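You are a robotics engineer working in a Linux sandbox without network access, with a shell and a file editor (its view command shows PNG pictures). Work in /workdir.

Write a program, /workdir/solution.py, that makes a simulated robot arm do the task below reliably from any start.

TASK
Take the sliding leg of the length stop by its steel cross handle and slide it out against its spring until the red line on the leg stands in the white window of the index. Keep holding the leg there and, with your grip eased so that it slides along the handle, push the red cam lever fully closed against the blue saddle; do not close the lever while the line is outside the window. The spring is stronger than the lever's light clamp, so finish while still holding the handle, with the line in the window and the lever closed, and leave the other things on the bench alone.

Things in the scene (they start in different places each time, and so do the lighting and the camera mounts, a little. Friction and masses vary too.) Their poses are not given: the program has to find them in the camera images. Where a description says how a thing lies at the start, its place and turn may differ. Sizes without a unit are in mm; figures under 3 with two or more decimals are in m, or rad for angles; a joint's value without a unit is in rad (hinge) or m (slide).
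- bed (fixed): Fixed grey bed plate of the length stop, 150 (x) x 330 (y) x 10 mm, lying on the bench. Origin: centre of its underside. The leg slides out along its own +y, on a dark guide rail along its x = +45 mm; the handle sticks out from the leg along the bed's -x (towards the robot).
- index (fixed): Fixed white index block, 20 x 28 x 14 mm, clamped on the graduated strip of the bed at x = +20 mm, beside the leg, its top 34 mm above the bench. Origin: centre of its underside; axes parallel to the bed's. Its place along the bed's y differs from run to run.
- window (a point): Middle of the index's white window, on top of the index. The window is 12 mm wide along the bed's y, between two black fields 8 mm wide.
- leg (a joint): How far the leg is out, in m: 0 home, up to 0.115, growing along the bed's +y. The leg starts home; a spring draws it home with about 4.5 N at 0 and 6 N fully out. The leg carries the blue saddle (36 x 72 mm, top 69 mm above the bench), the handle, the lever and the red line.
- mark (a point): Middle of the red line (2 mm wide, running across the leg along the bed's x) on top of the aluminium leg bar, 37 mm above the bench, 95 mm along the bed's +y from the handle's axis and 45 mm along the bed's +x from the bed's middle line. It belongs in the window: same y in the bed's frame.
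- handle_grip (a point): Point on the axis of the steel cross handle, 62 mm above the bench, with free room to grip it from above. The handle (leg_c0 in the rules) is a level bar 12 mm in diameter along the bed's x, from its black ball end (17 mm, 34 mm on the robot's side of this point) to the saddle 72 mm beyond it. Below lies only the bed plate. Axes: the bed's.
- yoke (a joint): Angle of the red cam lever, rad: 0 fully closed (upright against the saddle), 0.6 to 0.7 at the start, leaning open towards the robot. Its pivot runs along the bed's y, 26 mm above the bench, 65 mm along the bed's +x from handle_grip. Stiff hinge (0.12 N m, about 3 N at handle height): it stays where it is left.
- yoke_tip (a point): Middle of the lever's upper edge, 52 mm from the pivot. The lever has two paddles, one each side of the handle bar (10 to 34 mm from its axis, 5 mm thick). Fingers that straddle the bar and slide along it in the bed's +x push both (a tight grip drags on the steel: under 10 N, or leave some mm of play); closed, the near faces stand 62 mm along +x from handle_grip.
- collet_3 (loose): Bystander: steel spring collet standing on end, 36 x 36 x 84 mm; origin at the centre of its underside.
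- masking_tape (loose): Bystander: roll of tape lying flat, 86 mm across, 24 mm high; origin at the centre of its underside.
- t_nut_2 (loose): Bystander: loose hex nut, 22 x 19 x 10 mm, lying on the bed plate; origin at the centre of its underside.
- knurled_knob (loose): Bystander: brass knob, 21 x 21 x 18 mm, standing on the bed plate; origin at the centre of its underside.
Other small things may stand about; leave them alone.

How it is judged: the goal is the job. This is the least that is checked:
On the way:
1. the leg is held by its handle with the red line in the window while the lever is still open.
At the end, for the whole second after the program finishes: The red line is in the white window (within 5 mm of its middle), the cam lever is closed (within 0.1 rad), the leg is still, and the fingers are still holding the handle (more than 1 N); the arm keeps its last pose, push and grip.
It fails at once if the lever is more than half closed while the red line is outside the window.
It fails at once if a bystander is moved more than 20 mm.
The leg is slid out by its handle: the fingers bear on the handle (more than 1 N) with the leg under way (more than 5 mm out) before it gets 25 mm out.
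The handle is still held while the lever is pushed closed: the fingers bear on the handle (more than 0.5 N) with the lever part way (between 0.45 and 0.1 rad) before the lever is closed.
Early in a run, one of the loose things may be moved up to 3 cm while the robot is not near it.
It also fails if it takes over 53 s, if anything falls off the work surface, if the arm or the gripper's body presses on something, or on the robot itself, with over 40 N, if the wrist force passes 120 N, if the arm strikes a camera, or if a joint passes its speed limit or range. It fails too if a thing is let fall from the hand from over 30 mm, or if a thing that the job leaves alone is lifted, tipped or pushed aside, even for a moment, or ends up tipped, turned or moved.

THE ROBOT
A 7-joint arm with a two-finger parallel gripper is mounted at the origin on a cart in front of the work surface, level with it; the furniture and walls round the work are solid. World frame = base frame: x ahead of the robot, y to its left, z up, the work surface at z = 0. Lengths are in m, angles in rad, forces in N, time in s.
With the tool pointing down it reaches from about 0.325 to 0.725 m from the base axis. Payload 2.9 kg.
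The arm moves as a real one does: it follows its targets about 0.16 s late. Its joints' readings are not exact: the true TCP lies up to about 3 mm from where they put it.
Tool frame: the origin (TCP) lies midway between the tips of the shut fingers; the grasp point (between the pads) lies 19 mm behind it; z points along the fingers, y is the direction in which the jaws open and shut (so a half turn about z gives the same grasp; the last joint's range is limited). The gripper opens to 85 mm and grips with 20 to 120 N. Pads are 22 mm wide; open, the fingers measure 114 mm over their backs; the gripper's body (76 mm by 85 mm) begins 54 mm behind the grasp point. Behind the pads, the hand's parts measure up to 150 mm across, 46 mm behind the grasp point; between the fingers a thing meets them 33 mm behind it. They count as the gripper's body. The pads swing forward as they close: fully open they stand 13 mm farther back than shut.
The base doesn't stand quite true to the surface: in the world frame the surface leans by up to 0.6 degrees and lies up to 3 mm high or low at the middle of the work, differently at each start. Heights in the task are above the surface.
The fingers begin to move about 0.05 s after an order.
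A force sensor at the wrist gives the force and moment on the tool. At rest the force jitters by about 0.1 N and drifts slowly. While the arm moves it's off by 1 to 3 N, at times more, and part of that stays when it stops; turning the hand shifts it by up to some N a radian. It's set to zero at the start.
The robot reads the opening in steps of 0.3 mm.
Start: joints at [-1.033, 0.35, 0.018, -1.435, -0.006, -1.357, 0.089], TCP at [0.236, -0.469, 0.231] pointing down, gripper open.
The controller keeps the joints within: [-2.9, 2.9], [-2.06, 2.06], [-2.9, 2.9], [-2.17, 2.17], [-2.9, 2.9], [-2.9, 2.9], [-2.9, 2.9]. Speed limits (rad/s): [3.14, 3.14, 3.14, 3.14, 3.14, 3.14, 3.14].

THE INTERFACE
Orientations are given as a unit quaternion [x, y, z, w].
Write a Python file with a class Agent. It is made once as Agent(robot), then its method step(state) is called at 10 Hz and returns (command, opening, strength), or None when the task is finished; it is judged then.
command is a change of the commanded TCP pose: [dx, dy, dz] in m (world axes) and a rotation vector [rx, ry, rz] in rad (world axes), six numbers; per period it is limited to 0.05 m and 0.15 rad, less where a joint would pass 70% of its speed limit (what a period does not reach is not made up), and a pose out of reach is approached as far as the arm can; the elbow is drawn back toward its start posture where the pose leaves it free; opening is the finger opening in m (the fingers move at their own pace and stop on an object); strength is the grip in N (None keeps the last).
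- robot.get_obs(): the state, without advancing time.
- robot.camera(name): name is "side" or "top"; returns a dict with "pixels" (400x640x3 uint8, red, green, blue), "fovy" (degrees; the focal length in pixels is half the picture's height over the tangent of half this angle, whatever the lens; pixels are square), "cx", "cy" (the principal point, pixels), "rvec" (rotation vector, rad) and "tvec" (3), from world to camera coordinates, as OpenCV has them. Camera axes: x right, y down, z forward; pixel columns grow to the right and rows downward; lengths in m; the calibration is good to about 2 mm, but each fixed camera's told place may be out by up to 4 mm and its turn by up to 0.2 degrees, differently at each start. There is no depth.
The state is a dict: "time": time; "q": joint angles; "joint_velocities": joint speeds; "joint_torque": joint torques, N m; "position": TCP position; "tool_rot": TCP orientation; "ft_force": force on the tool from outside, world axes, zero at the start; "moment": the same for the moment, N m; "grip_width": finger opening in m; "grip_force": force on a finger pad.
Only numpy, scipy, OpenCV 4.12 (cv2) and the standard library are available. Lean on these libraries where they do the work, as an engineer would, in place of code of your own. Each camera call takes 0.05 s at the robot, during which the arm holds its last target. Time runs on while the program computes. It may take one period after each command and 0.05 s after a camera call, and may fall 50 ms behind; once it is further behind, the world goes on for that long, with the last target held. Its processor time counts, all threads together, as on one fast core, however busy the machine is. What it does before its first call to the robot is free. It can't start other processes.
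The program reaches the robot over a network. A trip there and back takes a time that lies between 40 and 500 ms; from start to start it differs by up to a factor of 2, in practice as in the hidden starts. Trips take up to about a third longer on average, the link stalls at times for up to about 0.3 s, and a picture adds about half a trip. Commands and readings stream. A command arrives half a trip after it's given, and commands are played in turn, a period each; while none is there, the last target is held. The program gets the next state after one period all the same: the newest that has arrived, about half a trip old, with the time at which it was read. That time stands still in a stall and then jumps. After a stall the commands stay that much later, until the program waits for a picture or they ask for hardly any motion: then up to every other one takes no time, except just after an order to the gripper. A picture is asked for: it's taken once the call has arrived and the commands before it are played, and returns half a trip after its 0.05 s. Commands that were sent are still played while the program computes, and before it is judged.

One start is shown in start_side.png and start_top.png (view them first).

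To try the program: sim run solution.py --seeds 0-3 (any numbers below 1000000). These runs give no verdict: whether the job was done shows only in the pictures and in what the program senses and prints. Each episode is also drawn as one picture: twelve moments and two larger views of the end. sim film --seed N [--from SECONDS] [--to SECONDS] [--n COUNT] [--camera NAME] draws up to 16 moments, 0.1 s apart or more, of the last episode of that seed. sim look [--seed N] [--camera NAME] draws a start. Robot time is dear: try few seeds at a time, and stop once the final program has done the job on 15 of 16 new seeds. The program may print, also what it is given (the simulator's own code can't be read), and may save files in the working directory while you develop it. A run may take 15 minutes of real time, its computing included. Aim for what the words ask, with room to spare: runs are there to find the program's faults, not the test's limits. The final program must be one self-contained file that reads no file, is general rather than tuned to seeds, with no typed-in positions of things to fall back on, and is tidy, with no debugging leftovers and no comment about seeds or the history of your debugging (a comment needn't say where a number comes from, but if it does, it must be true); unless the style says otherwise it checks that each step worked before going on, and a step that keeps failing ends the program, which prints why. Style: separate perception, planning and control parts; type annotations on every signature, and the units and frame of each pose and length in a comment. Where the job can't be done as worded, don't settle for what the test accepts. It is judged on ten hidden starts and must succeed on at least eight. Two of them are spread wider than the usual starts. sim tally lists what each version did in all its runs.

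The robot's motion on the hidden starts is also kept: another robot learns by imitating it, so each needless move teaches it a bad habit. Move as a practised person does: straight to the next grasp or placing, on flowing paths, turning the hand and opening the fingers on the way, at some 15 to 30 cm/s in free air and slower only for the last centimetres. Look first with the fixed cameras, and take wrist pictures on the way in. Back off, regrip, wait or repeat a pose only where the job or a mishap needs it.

View /workdir/start_side.png

View /workdir/start_top.png

```bash
cd /workdir; ls -la; sim --help; sim run --help; sim look --help; sim film --help; python3 -V; nproc
```

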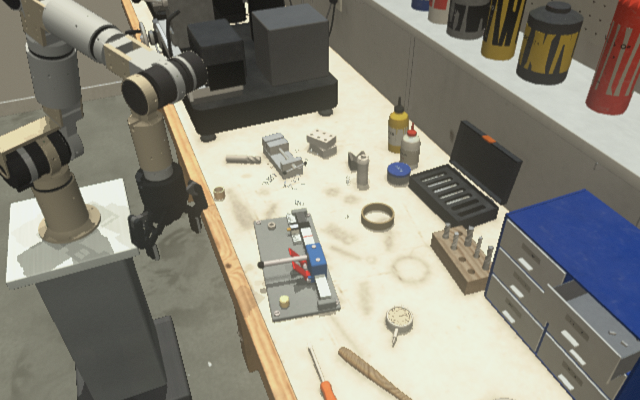

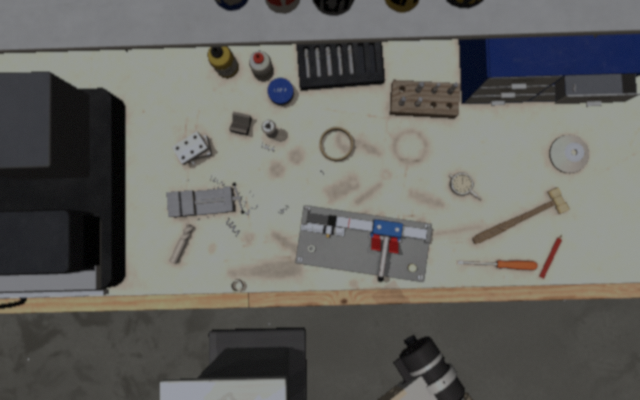

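```text
total 644
drwxr-xr-x  3 agent agent   4096 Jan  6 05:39 .
drwxr-xr-x 23 root  root    4096 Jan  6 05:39 ..
drwxr-xr-x  2 agent agent   4096 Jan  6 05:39 pics
-rw-r--r--  1 agent agent 370147 Jan  1  1970 start_side.png
-rw-r--r--  1 agent agent 273538 Jan  1  1970 start_top.png
usage: sim [-h] {run,look,film,tally} ...

positional arguments:
  {run,look,film,tally}

options:
  -h, --help            show this help message and exit
usage: sim run [-h] [--seeds SEEDS] [--film] program

positional arguments:
  program

options:
  -h, --help     show this help message and exit
  --seeds SEEDS
  --film
usage: sim look [-h] [--seed SEED] [--camera CAMERA]

options:
  -h, --help       show this help message and exit
  --seed SEED
  --camera CAMERA
usage: sim film [-h] [--seed SEED] [--from START] [--to STOP] [--n N]
                [--camera CAMERA]

options:
  -h, --help       show this help message and exit
  --seed SEED
  --from START
  --to STOP
  --n N
  --camera CAMERA
Python 3.13.15
4
```

```bash
cd /workdir; mkdir -p data; cat > grab.py <<'E'
import numpy as np, pickle, time, os
class Agent:
    def __init__(s, robot): s.r=robot
    def step(s, st):
        print(st)
        d={n:s.r.camera(n) for n in("top","side")}
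        d['top2']=s.r.camera('top')
        print(s.r.get_obs()['time'])
        for n in d: print(n,{k:v for k,v in d[n].items() if k!='pixels'})
        k=len(os.listdir('/workdir/data'))
        pickle.dump(d,open(f'/workdir/data/s{k}_{int(time.time()*1000)%100000}.pkl','wb'))
        return None
E
sim run grab.py --seeds 0-5; ls data pics
```

```text
seed 0: ran (1.8 s)
  peaks (forces smoothed over 0.04 s; joint_speed as a share of its limit): {'wrist_N': 0.01, 'joint_speed': 0.0}
  printed:
    {'time': 0.0, 'q': array([-1.03353439,  0.34978556,  0.02234197, -1.43474915, -0.00615448,
           -1.35625343,  0.09065927]), 'joint_velocities': array([-0.00066619, -0.00114184, -0.00066312,  0.00053146, -0.00012485,
            0.00184561,  0.00043763]), 'joint_torque': array([-4.54212363e-01, -3.48841979e+01, -1.14237735e+00,  1.72832698e+01,
           -2.09539920e+00,  1.18791732e-02,  1.49947653e-02]), 'position': array([ 0.23828835, -0.46842037,  0.23101688]), 'tool_rot': array([ 8.52033811e-01, -5.23485925e-01,  7.63673991e-04, -5.37399022e-04]), 'ft_force': array([0., 0., 0.]), 'moment': array([-0.00348258, -0.00225266, -0.00523835]), 'grip_force': 0.0, 'grip_width': 0.085536}
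    0.4583
    top {'fovy': 40.0746091096304, 'cx': 321.5766373014689, 'cy': 202.75786848082117, 'rvec': array([ 2.19233236, -2.1836054 ,  0.06352489]), 'tvec': array([-0.26470706,  0.6027761 ,  1.35154042])}
    side {'fovy': 41.07597708983449, 'cx': 323.51204692714253, 'cy': 204.12206955825553, 'rvec': array([ 2.19264349, -0.44634862,  0.19108949]), 'tvec': array([-0.64834871,  0.04198011,  1.39842422])}
    top2 {'fovy': 40.0746091096304, 'cx': 321.5766373014689, 'cy': 202.75786848082117, 'rvec': array([ 2.19233236, -2.1836054 ,  0.06352489]), 'tvec': array([-0.26470706,  0.6027761 ,  1.35154042])}
seed 1: ran (1.7 s)
  peaks (forces smoothed over 0.04 s; joint_speed as a share of its limit): {'wrist_N': 0.9, 'joint_speed': 0.0}
  printed:
    {'time': 0.0, 'q': array([-1.03725342e+00,  3.54864653e-01,  2.22202985e-02, -1.44149988e+00,
           -1.05734304e-03, -1.35573860e+00,  9.04688460e-02]), 'joint_velocities': array([ 0.00124778, -0.00184585,  0.00189338,  0.00150155,  0.00110796,
            0.0011425 ,  0.00038249]), 'joint_torque': array([ 1.61295274e-01, -2.30516425e+01, -1.36871352e+00,  1.23515171e+01,
           -1.12139475e+00, -4.10522086e-02,  1.47475167e-02]), 'position': array([ 0.23647454, -0.46630543,  0.22557915]), 'tool_rot': array([ 0.85078143, -0.5254832 , -0.00317198, -0.00532099]), 'ft_force': array([0., 0., 0.]), 'moment': array([ 0.00516926, -0.01182702,  0.00349914]), 'grip_force': 0.0, 'grip_width': 0.085536}
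    0.375
    top {'fovy': 40.0746091096304, 'cx': 321.5766373014689, 'cy': 202.75786848082117, 'rvec': array([ 2.1893853 , -2.23184214,  0.04129822]), 'tvec': array([-0.27141406,  0.57761608,  1.36159375])}
    side {'fovy': 41.07597708983449, 'cx': 323.51204692714253, 'cy': 204.12206955825553, 'rvec': array([ 2.23666575, -0.43115819,  0.17916219]), 'tvec': array([-0.65161382,  0.00954749,  1.41038557])}
    top2 {'fovy': 40.0746091096304, 'cx': 321.5766373014689, 'cy': 202.75786848082117, 'rvec': array([ 2.1893853 , -2.23184214,  0.04129822]), 'tvec': array([-0.27141406,  0.57761608,  1.36159375])}
seed 2: ran (1.78 s)
  peaks (forces smoothed over 0.04 s; joint_speed as a share of its limit): {'wrist_N': 0.18, 'joint_speed': 0.01}
  printed:
    {'time': 0.0, 'q': array([-1.02889933,  0.3498369 ,  0.0223606 , -1.44125546, -0.00584784,
           -1.35601922,  0.09051852]), 'joint_velocities': array([ 8.12911637e-04, -8.55982300e-04,  3.74908983e-04, -2.75188299e-04,
            7.69093859e-04, -7.72300200e-05, -8.99106742e-05]), 'joint_torque': array([-5.21215201e-01, -3.48426405e+01, -1.19457141e+00,  1.22766412e+01,
           -2.30758008e+00, -2.34453261e-03, -2.56916860e-03]), 'position': array([ 0.23922524, -0.46513088,  0.2285295 ]), 'tool_rot': array([ 0.85327708, -0.5214498 , -0.00200348, -0.00207863]), 'ft_force': array([0., 0., 0.]), 'moment': array([ 0.00130186,  0.00679189, -0.00369912]), 'grip_force': 0.0, 'grip_width': 0.085536}
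    0.4583
    top {'fovy': 40.0746091096304, 'cx': 321.5766373014689, 'cy': 202.75786848082117, 'rvec': array([ 2.15341886, -2.21775222,  0.05486748]), 'tvec': array([-0.25766025,  0.59497585,  1.37509572])}
    side {'fovy': 41.07597708983449, 'cx': 323.51204692714253, 'cy': 204.12206955825553, 'rvec': array([ 2.18678912, -0.42458146,  0.18884426]), 'tvec': array([-0.65433288,  0.06008455,  1.40800131])}
    top2 {'fovy': 40.0746091096304, 'cx': 321.5766373014689, 'cy': 202.75786848082117, 'rvec': array([ 2.15341886, -2.21775222,  0.05486748]), 'tvec': array([-0.25766025,  0.59497585,  1.37509572])}
seed 3: ran (1.67 s)
  peaks (forces smoothed over 0.04 s; joint_speed as a share of its limit): {'wrist_N': 0.85, 'joint_speed': 0.0}
  printed:
    {'time': 0.0, 'q': array([-1.02886898,  0.3548375 ,  0.02232718, -1.44144333, -0.00619192,
           -1.35567494,  0.09078712]), 'joint_velocities': array([-9.90114507e-05, -1.43950881e-03, -2.10109648e-03, -3.19110766e-04,
           -3.07629295e-03,  3.67842848e-04,  1.39743333e-04]), 'joint_torque': array([-6.06436440e-01, -2.32234105e+01, -1.63847816e+00,  1.22680807e+01,
           -2.10279161e+00,  1.55946228e-03,  1.81451497e-02]), 'position': array([ 0.23915355, -0.46521386,  0.22586736]), 'tool_rot': array([ 0.85321739, -0.52152943, -0.00422791, -0.0030432 ]), 'ft_force': array([0., 0., 0.]), 'moment': array([-0.00344037, -0.00478273, -0.00731362]), 'grip_force': 0.0, 'grip_width': 0.085536}
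    0.35
    top {'fovy': 40.0746091096304, 'cx': 321.5766373014689, 'cy': 202.75786848082117, 'rvec': array([ 2.17609891, -2.20399527,  0.05300809]), 'tvec': array([-0.26638011,  0.58700705,  1.37011932])}
    side {'fovy': 41.07597708983449, 'cx': 323.51204692714253, 'cy': 204.12206955825553, 'rvec': array([ 2.21033175, -0.38812664,  0.23214437]), 'tvec': array([-0.65439173,  0.00209088,  1.401601  ])}
    top2 {'fovy': 40.0746091096304, 'cx': 321.5766373014689, 'cy': 202.75786848082117, 'rvec': array([ 2.17609891, -2.20399527,  0.05300809]), 'tvec': array([-0.26638011,  0.58700705,  1.37011932])}
seed 4: ran (1.67 s)
  peaks (forces smoothed over 0.04 s; joint_speed as a share of its limit): {'wrist_N': 0.07, 'joint_speed': 0.0}
  printed:
    {'time': 0.0, 'q': array([-1.03721629e+00,  3.49838676e-01,  2.22142502e-02, -1.44129780e+00,
           -1.07723335e-03, -1.35575032e+00,  9.03056519e-02]), 'joint_velocities': array([ 1.30056950e-03, -1.37207279e-03,  4.65886848e-04, -5.38649839e-05,
            1.11302676e-03, -1.13079368e-04, -2.33951111e-04]), 'joint_torque': array([-1.92257984e-01, -3.49852086e+01, -1.41469896e+00,  1.23369110e+01,
           -1.15161969e+00, -2.23577823e-02, -6.50491173e-03]), 'position': array([ 0.23652615, -0.46637048,  0.22827839]), 'tool_rot': array([ 0.8508466 , -0.52539748, -0.000867  , -0.00409967]), 'ft_force': array([0., 0., 0.]), 'moment': array([ 0.01358445, -0.00975692,  0.01458814]), 'grip_force': 0.0, 'grip_width': 0.085536}
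    0.3417
    top {'fovy': 40.0746091096304, 'cx': 321.5766373014689, 'cy': 202.75786848082117, 'rvec': array([ 2.16166311, -2.23045936,  0.07490437]), 'tvec': array([-0.26583116,  0.61903715,  1.34417481])}
    side {'fovy': 41.07597708983449, 'cx': 323.51204692714253, 'cy': 204.12206955825553, 'rvec': array([ 2.22107564, -0.4154999 ,  0.21555378]), 'tvec': array([-0.66638607,  0.0273514 ,  1.40103291])}
    top2 {'fovy': 40.0746091096304, 'cx': 321.5766373014689, 'cy': 202.75786848082117, 'rvec': array([ 2.16166311, -2.23045936,  0.07490437]), 'tvec': array([-0.26583116,  0.61903715,  1.34417481])}
seed 5: ran (1.93 s)
  peaks (forces smoothed over 0.04 s; joint_speed as a share of its limit): {'wrist_N': 0.81, 'joint_speed': 0.0}
  printed:
    {'time': 0.0, 'q': array([-1.02893839,  0.35480083,  0.0223615 , -1.44142591, -0.00611827,
           -1.35606113,  0.09064238]), 'joint_velocities': array([-2.63310198e-03, -2.30386271e-03, -1.48802468e-03,  4.20410186e-05,
            5.92447850e-05, -7.47869659e-04, -8.43222711e-04]), 'joint_torque': array([-4.98419148e-01, -2.30116956e+01, -1.15933837e+00,  1.22340966e+01,
           -2.13354395e+00, -4.97828718e-03,  2.16061381e-02]), 'position': array([ 0.239095  , -0.46511568,  0.2258893 ]), 'tool_rot': array([ 0.85324054, -0.52148982, -0.00435813, -0.00315414]), 'ft_force': array([0., 0., 0.]), 'moment': array([-0.00114804,  0.00307295,  0.00492596]), 'grip_force': 0.0, 'grip_width': 0.085536}
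    0.6
    top {'fovy': 40.0746091096304, 'cx': 321.5766373014689, 'cy': 202.75786848082117, 'rvec': array([ 2.16274256, -2.20365723,  0.07020204]), 'tvec': array([-0.26687839,  0.59870963,  1.36895261])}
    side {'fovy': 41.07597708983449, 'cx': 323.51204692714253, 'cy': 204.12206955825553, 'rvec': array([ 2.19440997, -0.401246  ,  0.17087999]), 'tvec': array([-0.6356505 ,  0.03636954,  1.41638645])}
    top2 {'fovy': 40.0746091096304, 'cx': 321.5766373014689, 'cy': 202.75786848082117, 'rvec': array([ 2.16274256, -2.20365723,  0.07020204]), 'tvec': array([-0.26687839,  0.59870963,  1.36895261])}
6 run
data:
s0_98693.pkl
s1_98781.pkl
s2_98859.pkl
s3_98950.pkl
s4_3112.pkl
s5_3303.pkl

pics:
```

```bash
cd /workdir; cat > v.py <<'E'
import pickle,glob,cv2,numpy as np
def rect(c,z,x0=.3,x1=.7,y0=-.45,y1=.2,res=.001):
    f=200/np.tan(np.radians(c['fovy'])/2);R=cv2.Rodrigues(c['rvec'])[0]
    Y,X=np.meshgrid(np.arange(y1,y0,-res),np.arange(x1,x0,-res))
    P=np.stack([X,Y,0*X+z],-1)@R.T+c['tvec']
    return cv2.remap(c['pixels'],(f*P[...,0]/P[...,2]+c['cx']).astype('f4'),(f*P[...,1]/P[...,2]+c['cy']).astype('f4'),cv2.INTER_CUBIC)
if __name__=='__main__':
  rows=[]
  for fn in sorted(glob.glob('data/s*.pkl')):
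    d=pickle.load(open(fn,'rb'))
    for n in('top','side'): R=cv2.Rodrigues(d[n]['rvec'])[0];print(n,-R.T@d[n]['tvec'])
    print((d['top']['pixels'].astype(float)-d['top2']['pixels']).std())
    rows.append(np.hstack([rect(d['top'],.035),rect(d['side'],.035)]))
  cv2.imwrite('a.png',np.vstack(rows[:3])[...,::-1]);cv2.imwrite('b.png',np.vstack(rows[3:])[...,::-1])
  t=cv2.imread('start_top.png')[190:295,285:445];s=cv2.imread('start_side.png')[195:330,220:380]
  cv2.imwrite('c.png',cv2.resize(np.vstack([t,s]),None,fx=7,fy=7,interpolation=cv2.INTER_CUBIC))
E
python3 v.py
```

View /workdir/a.png

View /workdir/b.png

View /workdir/c.png

```text
top [ 0.51892303 -0.2679252   1.38528168]
side [ 0.20378704 -1.25150649  0.87744574]
0.9607359952704154
top [ 0.50703629 -0.28281     1.39846177]
side [ 0.19446659 -1.25360295  0.88508795]
0.9759557248236904
top [ 0.53235829 -0.27090482  1.38001764]
side [ 0.22865826 -1.24091218  0.90649409]
0.9839133140713838
top [ 0.50297783 -0.28798291  1.40547233]
side [ 0.22411457 -1.25389363  0.88980491]
0.976853534215597
top [ 0.53081039 -0.27073148  1.38044337]
side [ 0.2156069  -1.2378479   0.91047128]
1.027919642960397
top [ 0.49676649 -0.28469883  1.40565934]
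side [ 0.23338026 -1.25899448  0.87863043]
1.023437785065926
```

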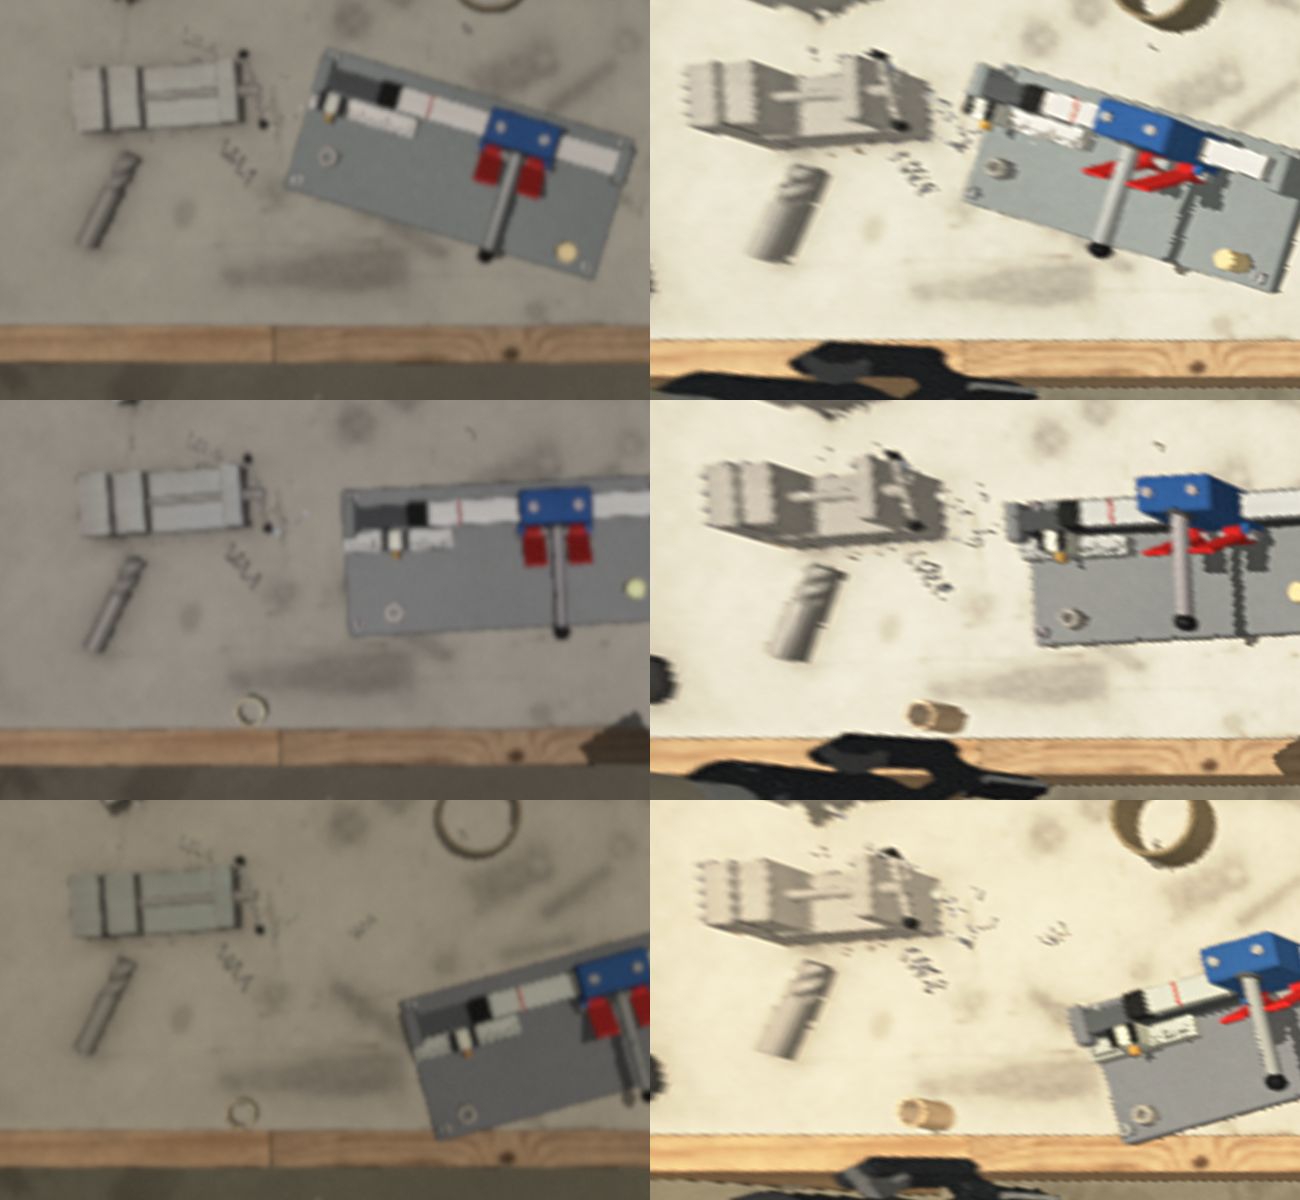

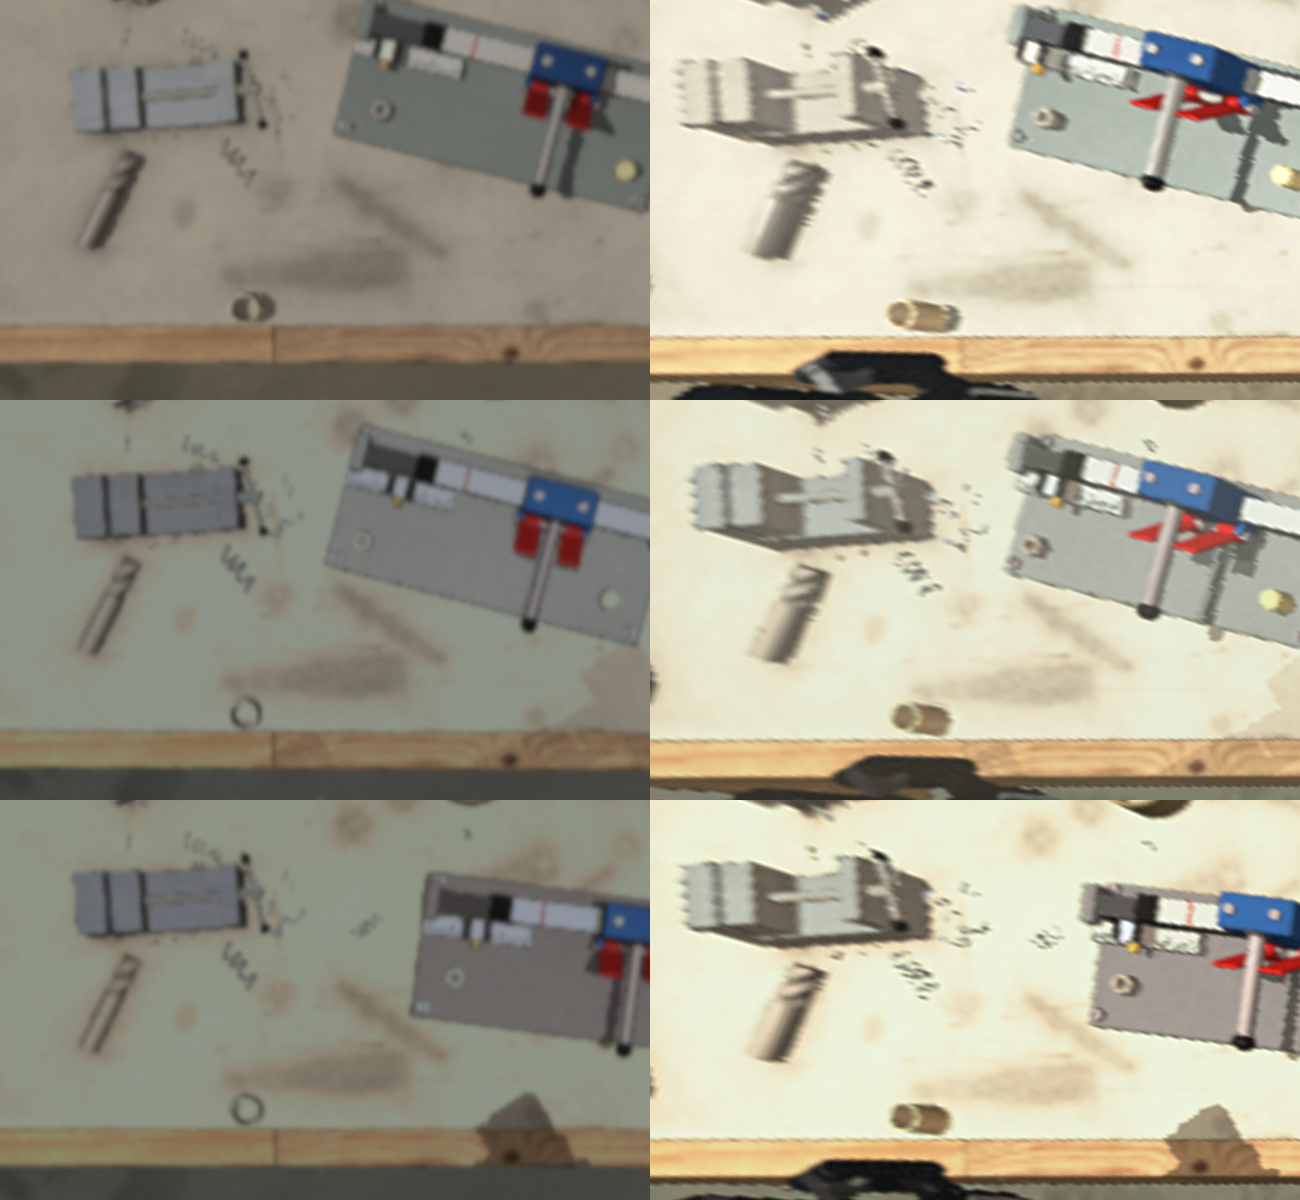

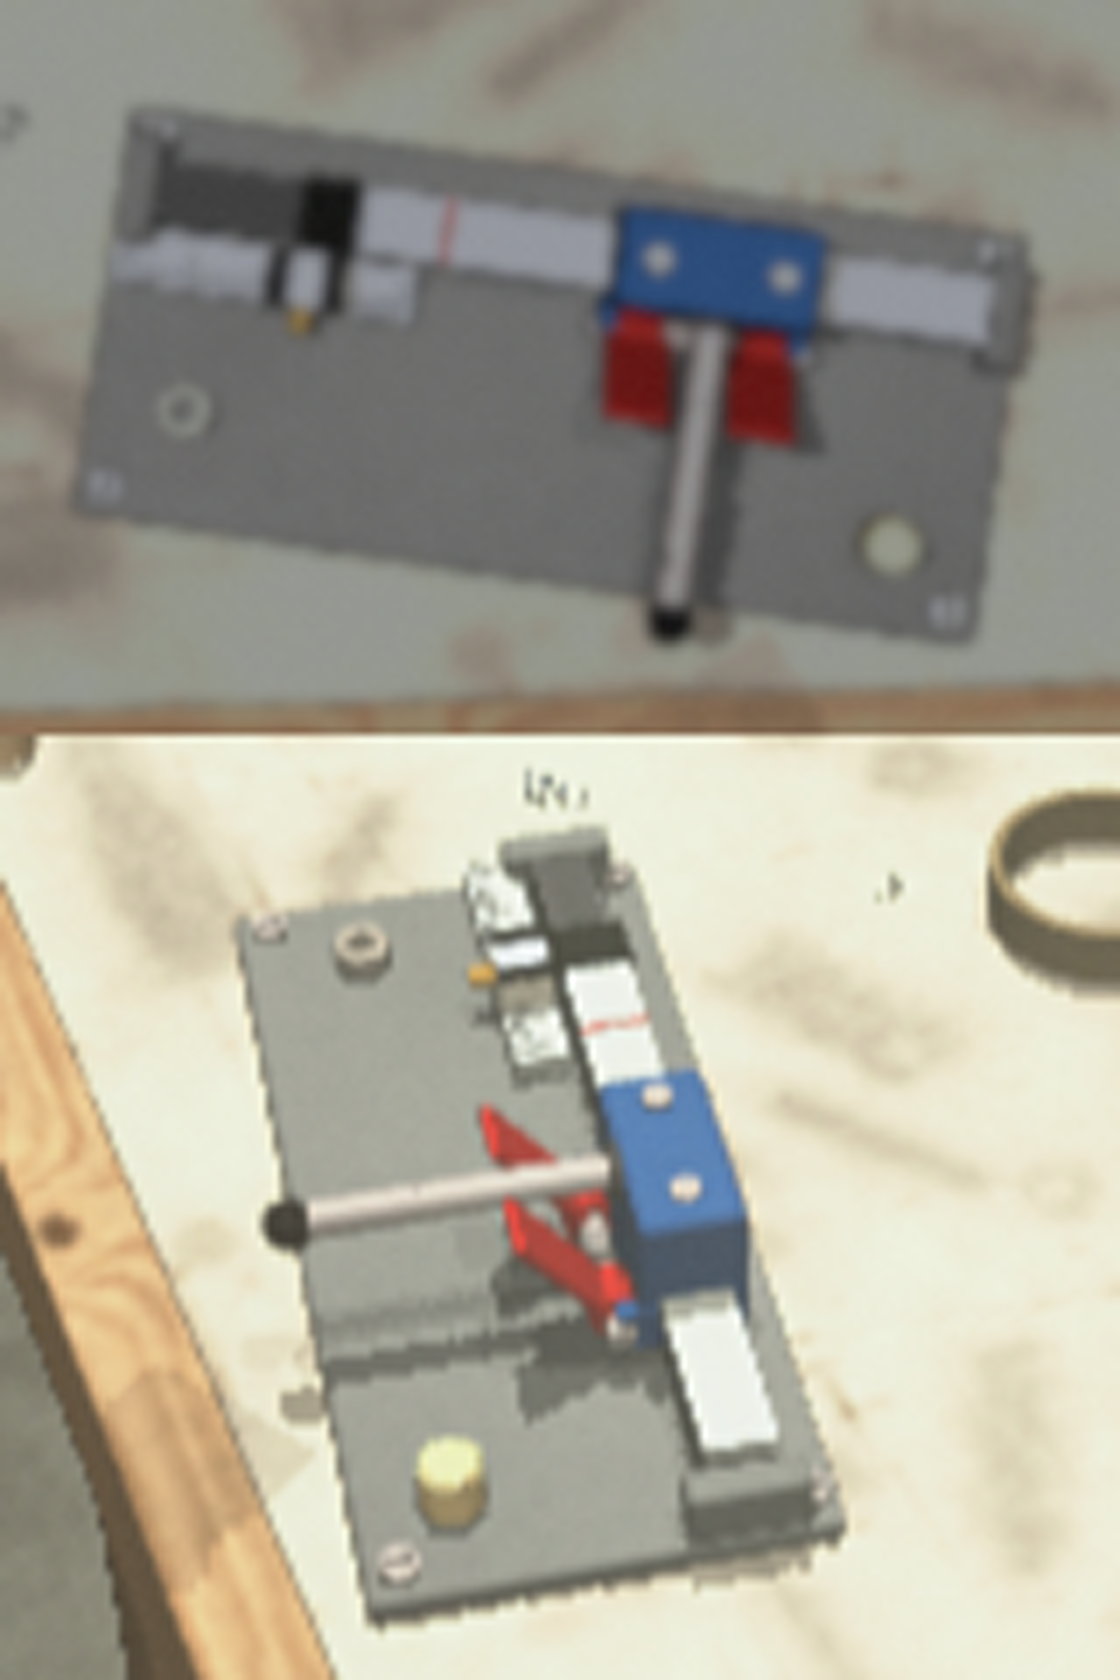

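```bash
cd /workdir; cat > g.py <<'E'
import pickle,glob,cv2,numpy as np
from scipy import ndimage as ni
def proj(c,P):
    f=200/np.tan(np.radians(c['fovy'])/2);R=cv2.Rodrigues(c['rvec'])[0];P=P@R.T+c['tvec']
    return (f*P[...,0]/P[...,2]+c['cx']).astype('f4'),(f*P[...,1]/P[...,2]+c['cy']).astype('f4')
def patch(c,o,yaw,z,xs,ys):
    X,Y=np.meshgrid(xs,ys,indexing='ij');cs,sn=np.cos(yaw),np.sin(yaw)
    return cv2.remap(c['pixels'],*proj(c,np.stack([o[0]+cs*X-sn*Y,o[1]+sn*X+cs*Y,0*X+z],-1)),cv2.INTER_CUBIC)
rows=[]
for fn in sorted(glob.glob('data/s*.pkl')):
    d=pickle.load(open(fn,'rb'));c=d['top']
    # straightness of bench edge
    im=c['pixels'].astype(float);w=im[...,0]-im[...,2];g=ni.gaussian_filter(im[...,0],(1,4),order=(1,0))
    us=np.arange(130,630,10);vs=[]
    for u in us:
        k=270+np.argmin(g[270:345,u]);a,b,e=g[k-1:k+2,u];vs.append(k+.5*(a-e)/(a-2*b+e))
    p=np.polyfit((us-320)/320,vs,2);print(p,np.std(np.polyval(p,(us-320)/320)-vs))
    xs=np.arange(.3,.75,.001);ys=np.arange(-.6,0,.001)
    P=patch(c,(0,0),0,.069,xs,ys).astype(float);bl=(P[...,2]-P[...,0])/(P.sum(2)+20)>.18
    l,n=ni.label(ni.binary_fill_holes(bl));k=min(range(1,n+1),key=lambda k:abs((l==k).sum()-2700));m=l==k
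    inner=ni.binary_erosion(m,iterations=5);r=np.where(inner,np.maximum(P[...,0]-np.median(P[...,0][inner])-30,0),0)
    l2,n2=ni.label(r>0);cs=np.array(ni.center_of_mass(r,l2,range(1,n2+1)))*.001+[.3,-.6];cs=cs[np.argsort(cs[:,1])]
    o=cs.mean(0);v=cs[1]-cs[0];yaw=np.arctan2(-v[0],v[1]);print(m.sum(),o,yaw,np.linalg.norm(v))
    xs=np.arange(.04,-.14,-.0005);ys=np.arange(.25,-.11,-.0005)
    rows.append(np.hstack([patch(c,o,yaw,.036,xs,ys),patch(d['side'],o,yaw,.036,xs,ys)]))
cv2.imwrite('a.png',np.vstack(rows[:4])[...,::-1])
E
python3 g.py
```

View /workdir/a.png

```text
[-1.84023700e+00 -2.17795535e-01  3.12929580e+02] 5.229914919928355
2243 [ 0.56571856 -0.32065382] -0.29159275358047776 0.044142310761022714
[ -6.91444782  -5.9977513  307.3087145 ] 9.82454004892698
2242 [ 0.59243313 -0.35380242] 0.052190460865470974 0.04393340278354335
[ -5.85976418  -7.09751939 303.59860843] 7.3304331122465864
2218 [ 0.52743138 -0.41204802] 0.26709188059347616 0.04393055079562524
[ -4.47437308 -12.32487772 306.29875479] 6.324997838925953
2252 [ 0.63098682 -0.36668078] -0.2435479221842078 0.04405070282632098
[  0.33926854  -9.56597437 316.93180214] 0.1622439544009366
2301 [ 0.59740111 -0.35875471] -0.2535629482742537 0.044184428464371345
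[  6.40367107  -7.04939659 304.47289718] 4.881547029396496
2347 [ 0.57438333 -0.43706932] -0.1320281494084481 0.044014859557505615
```

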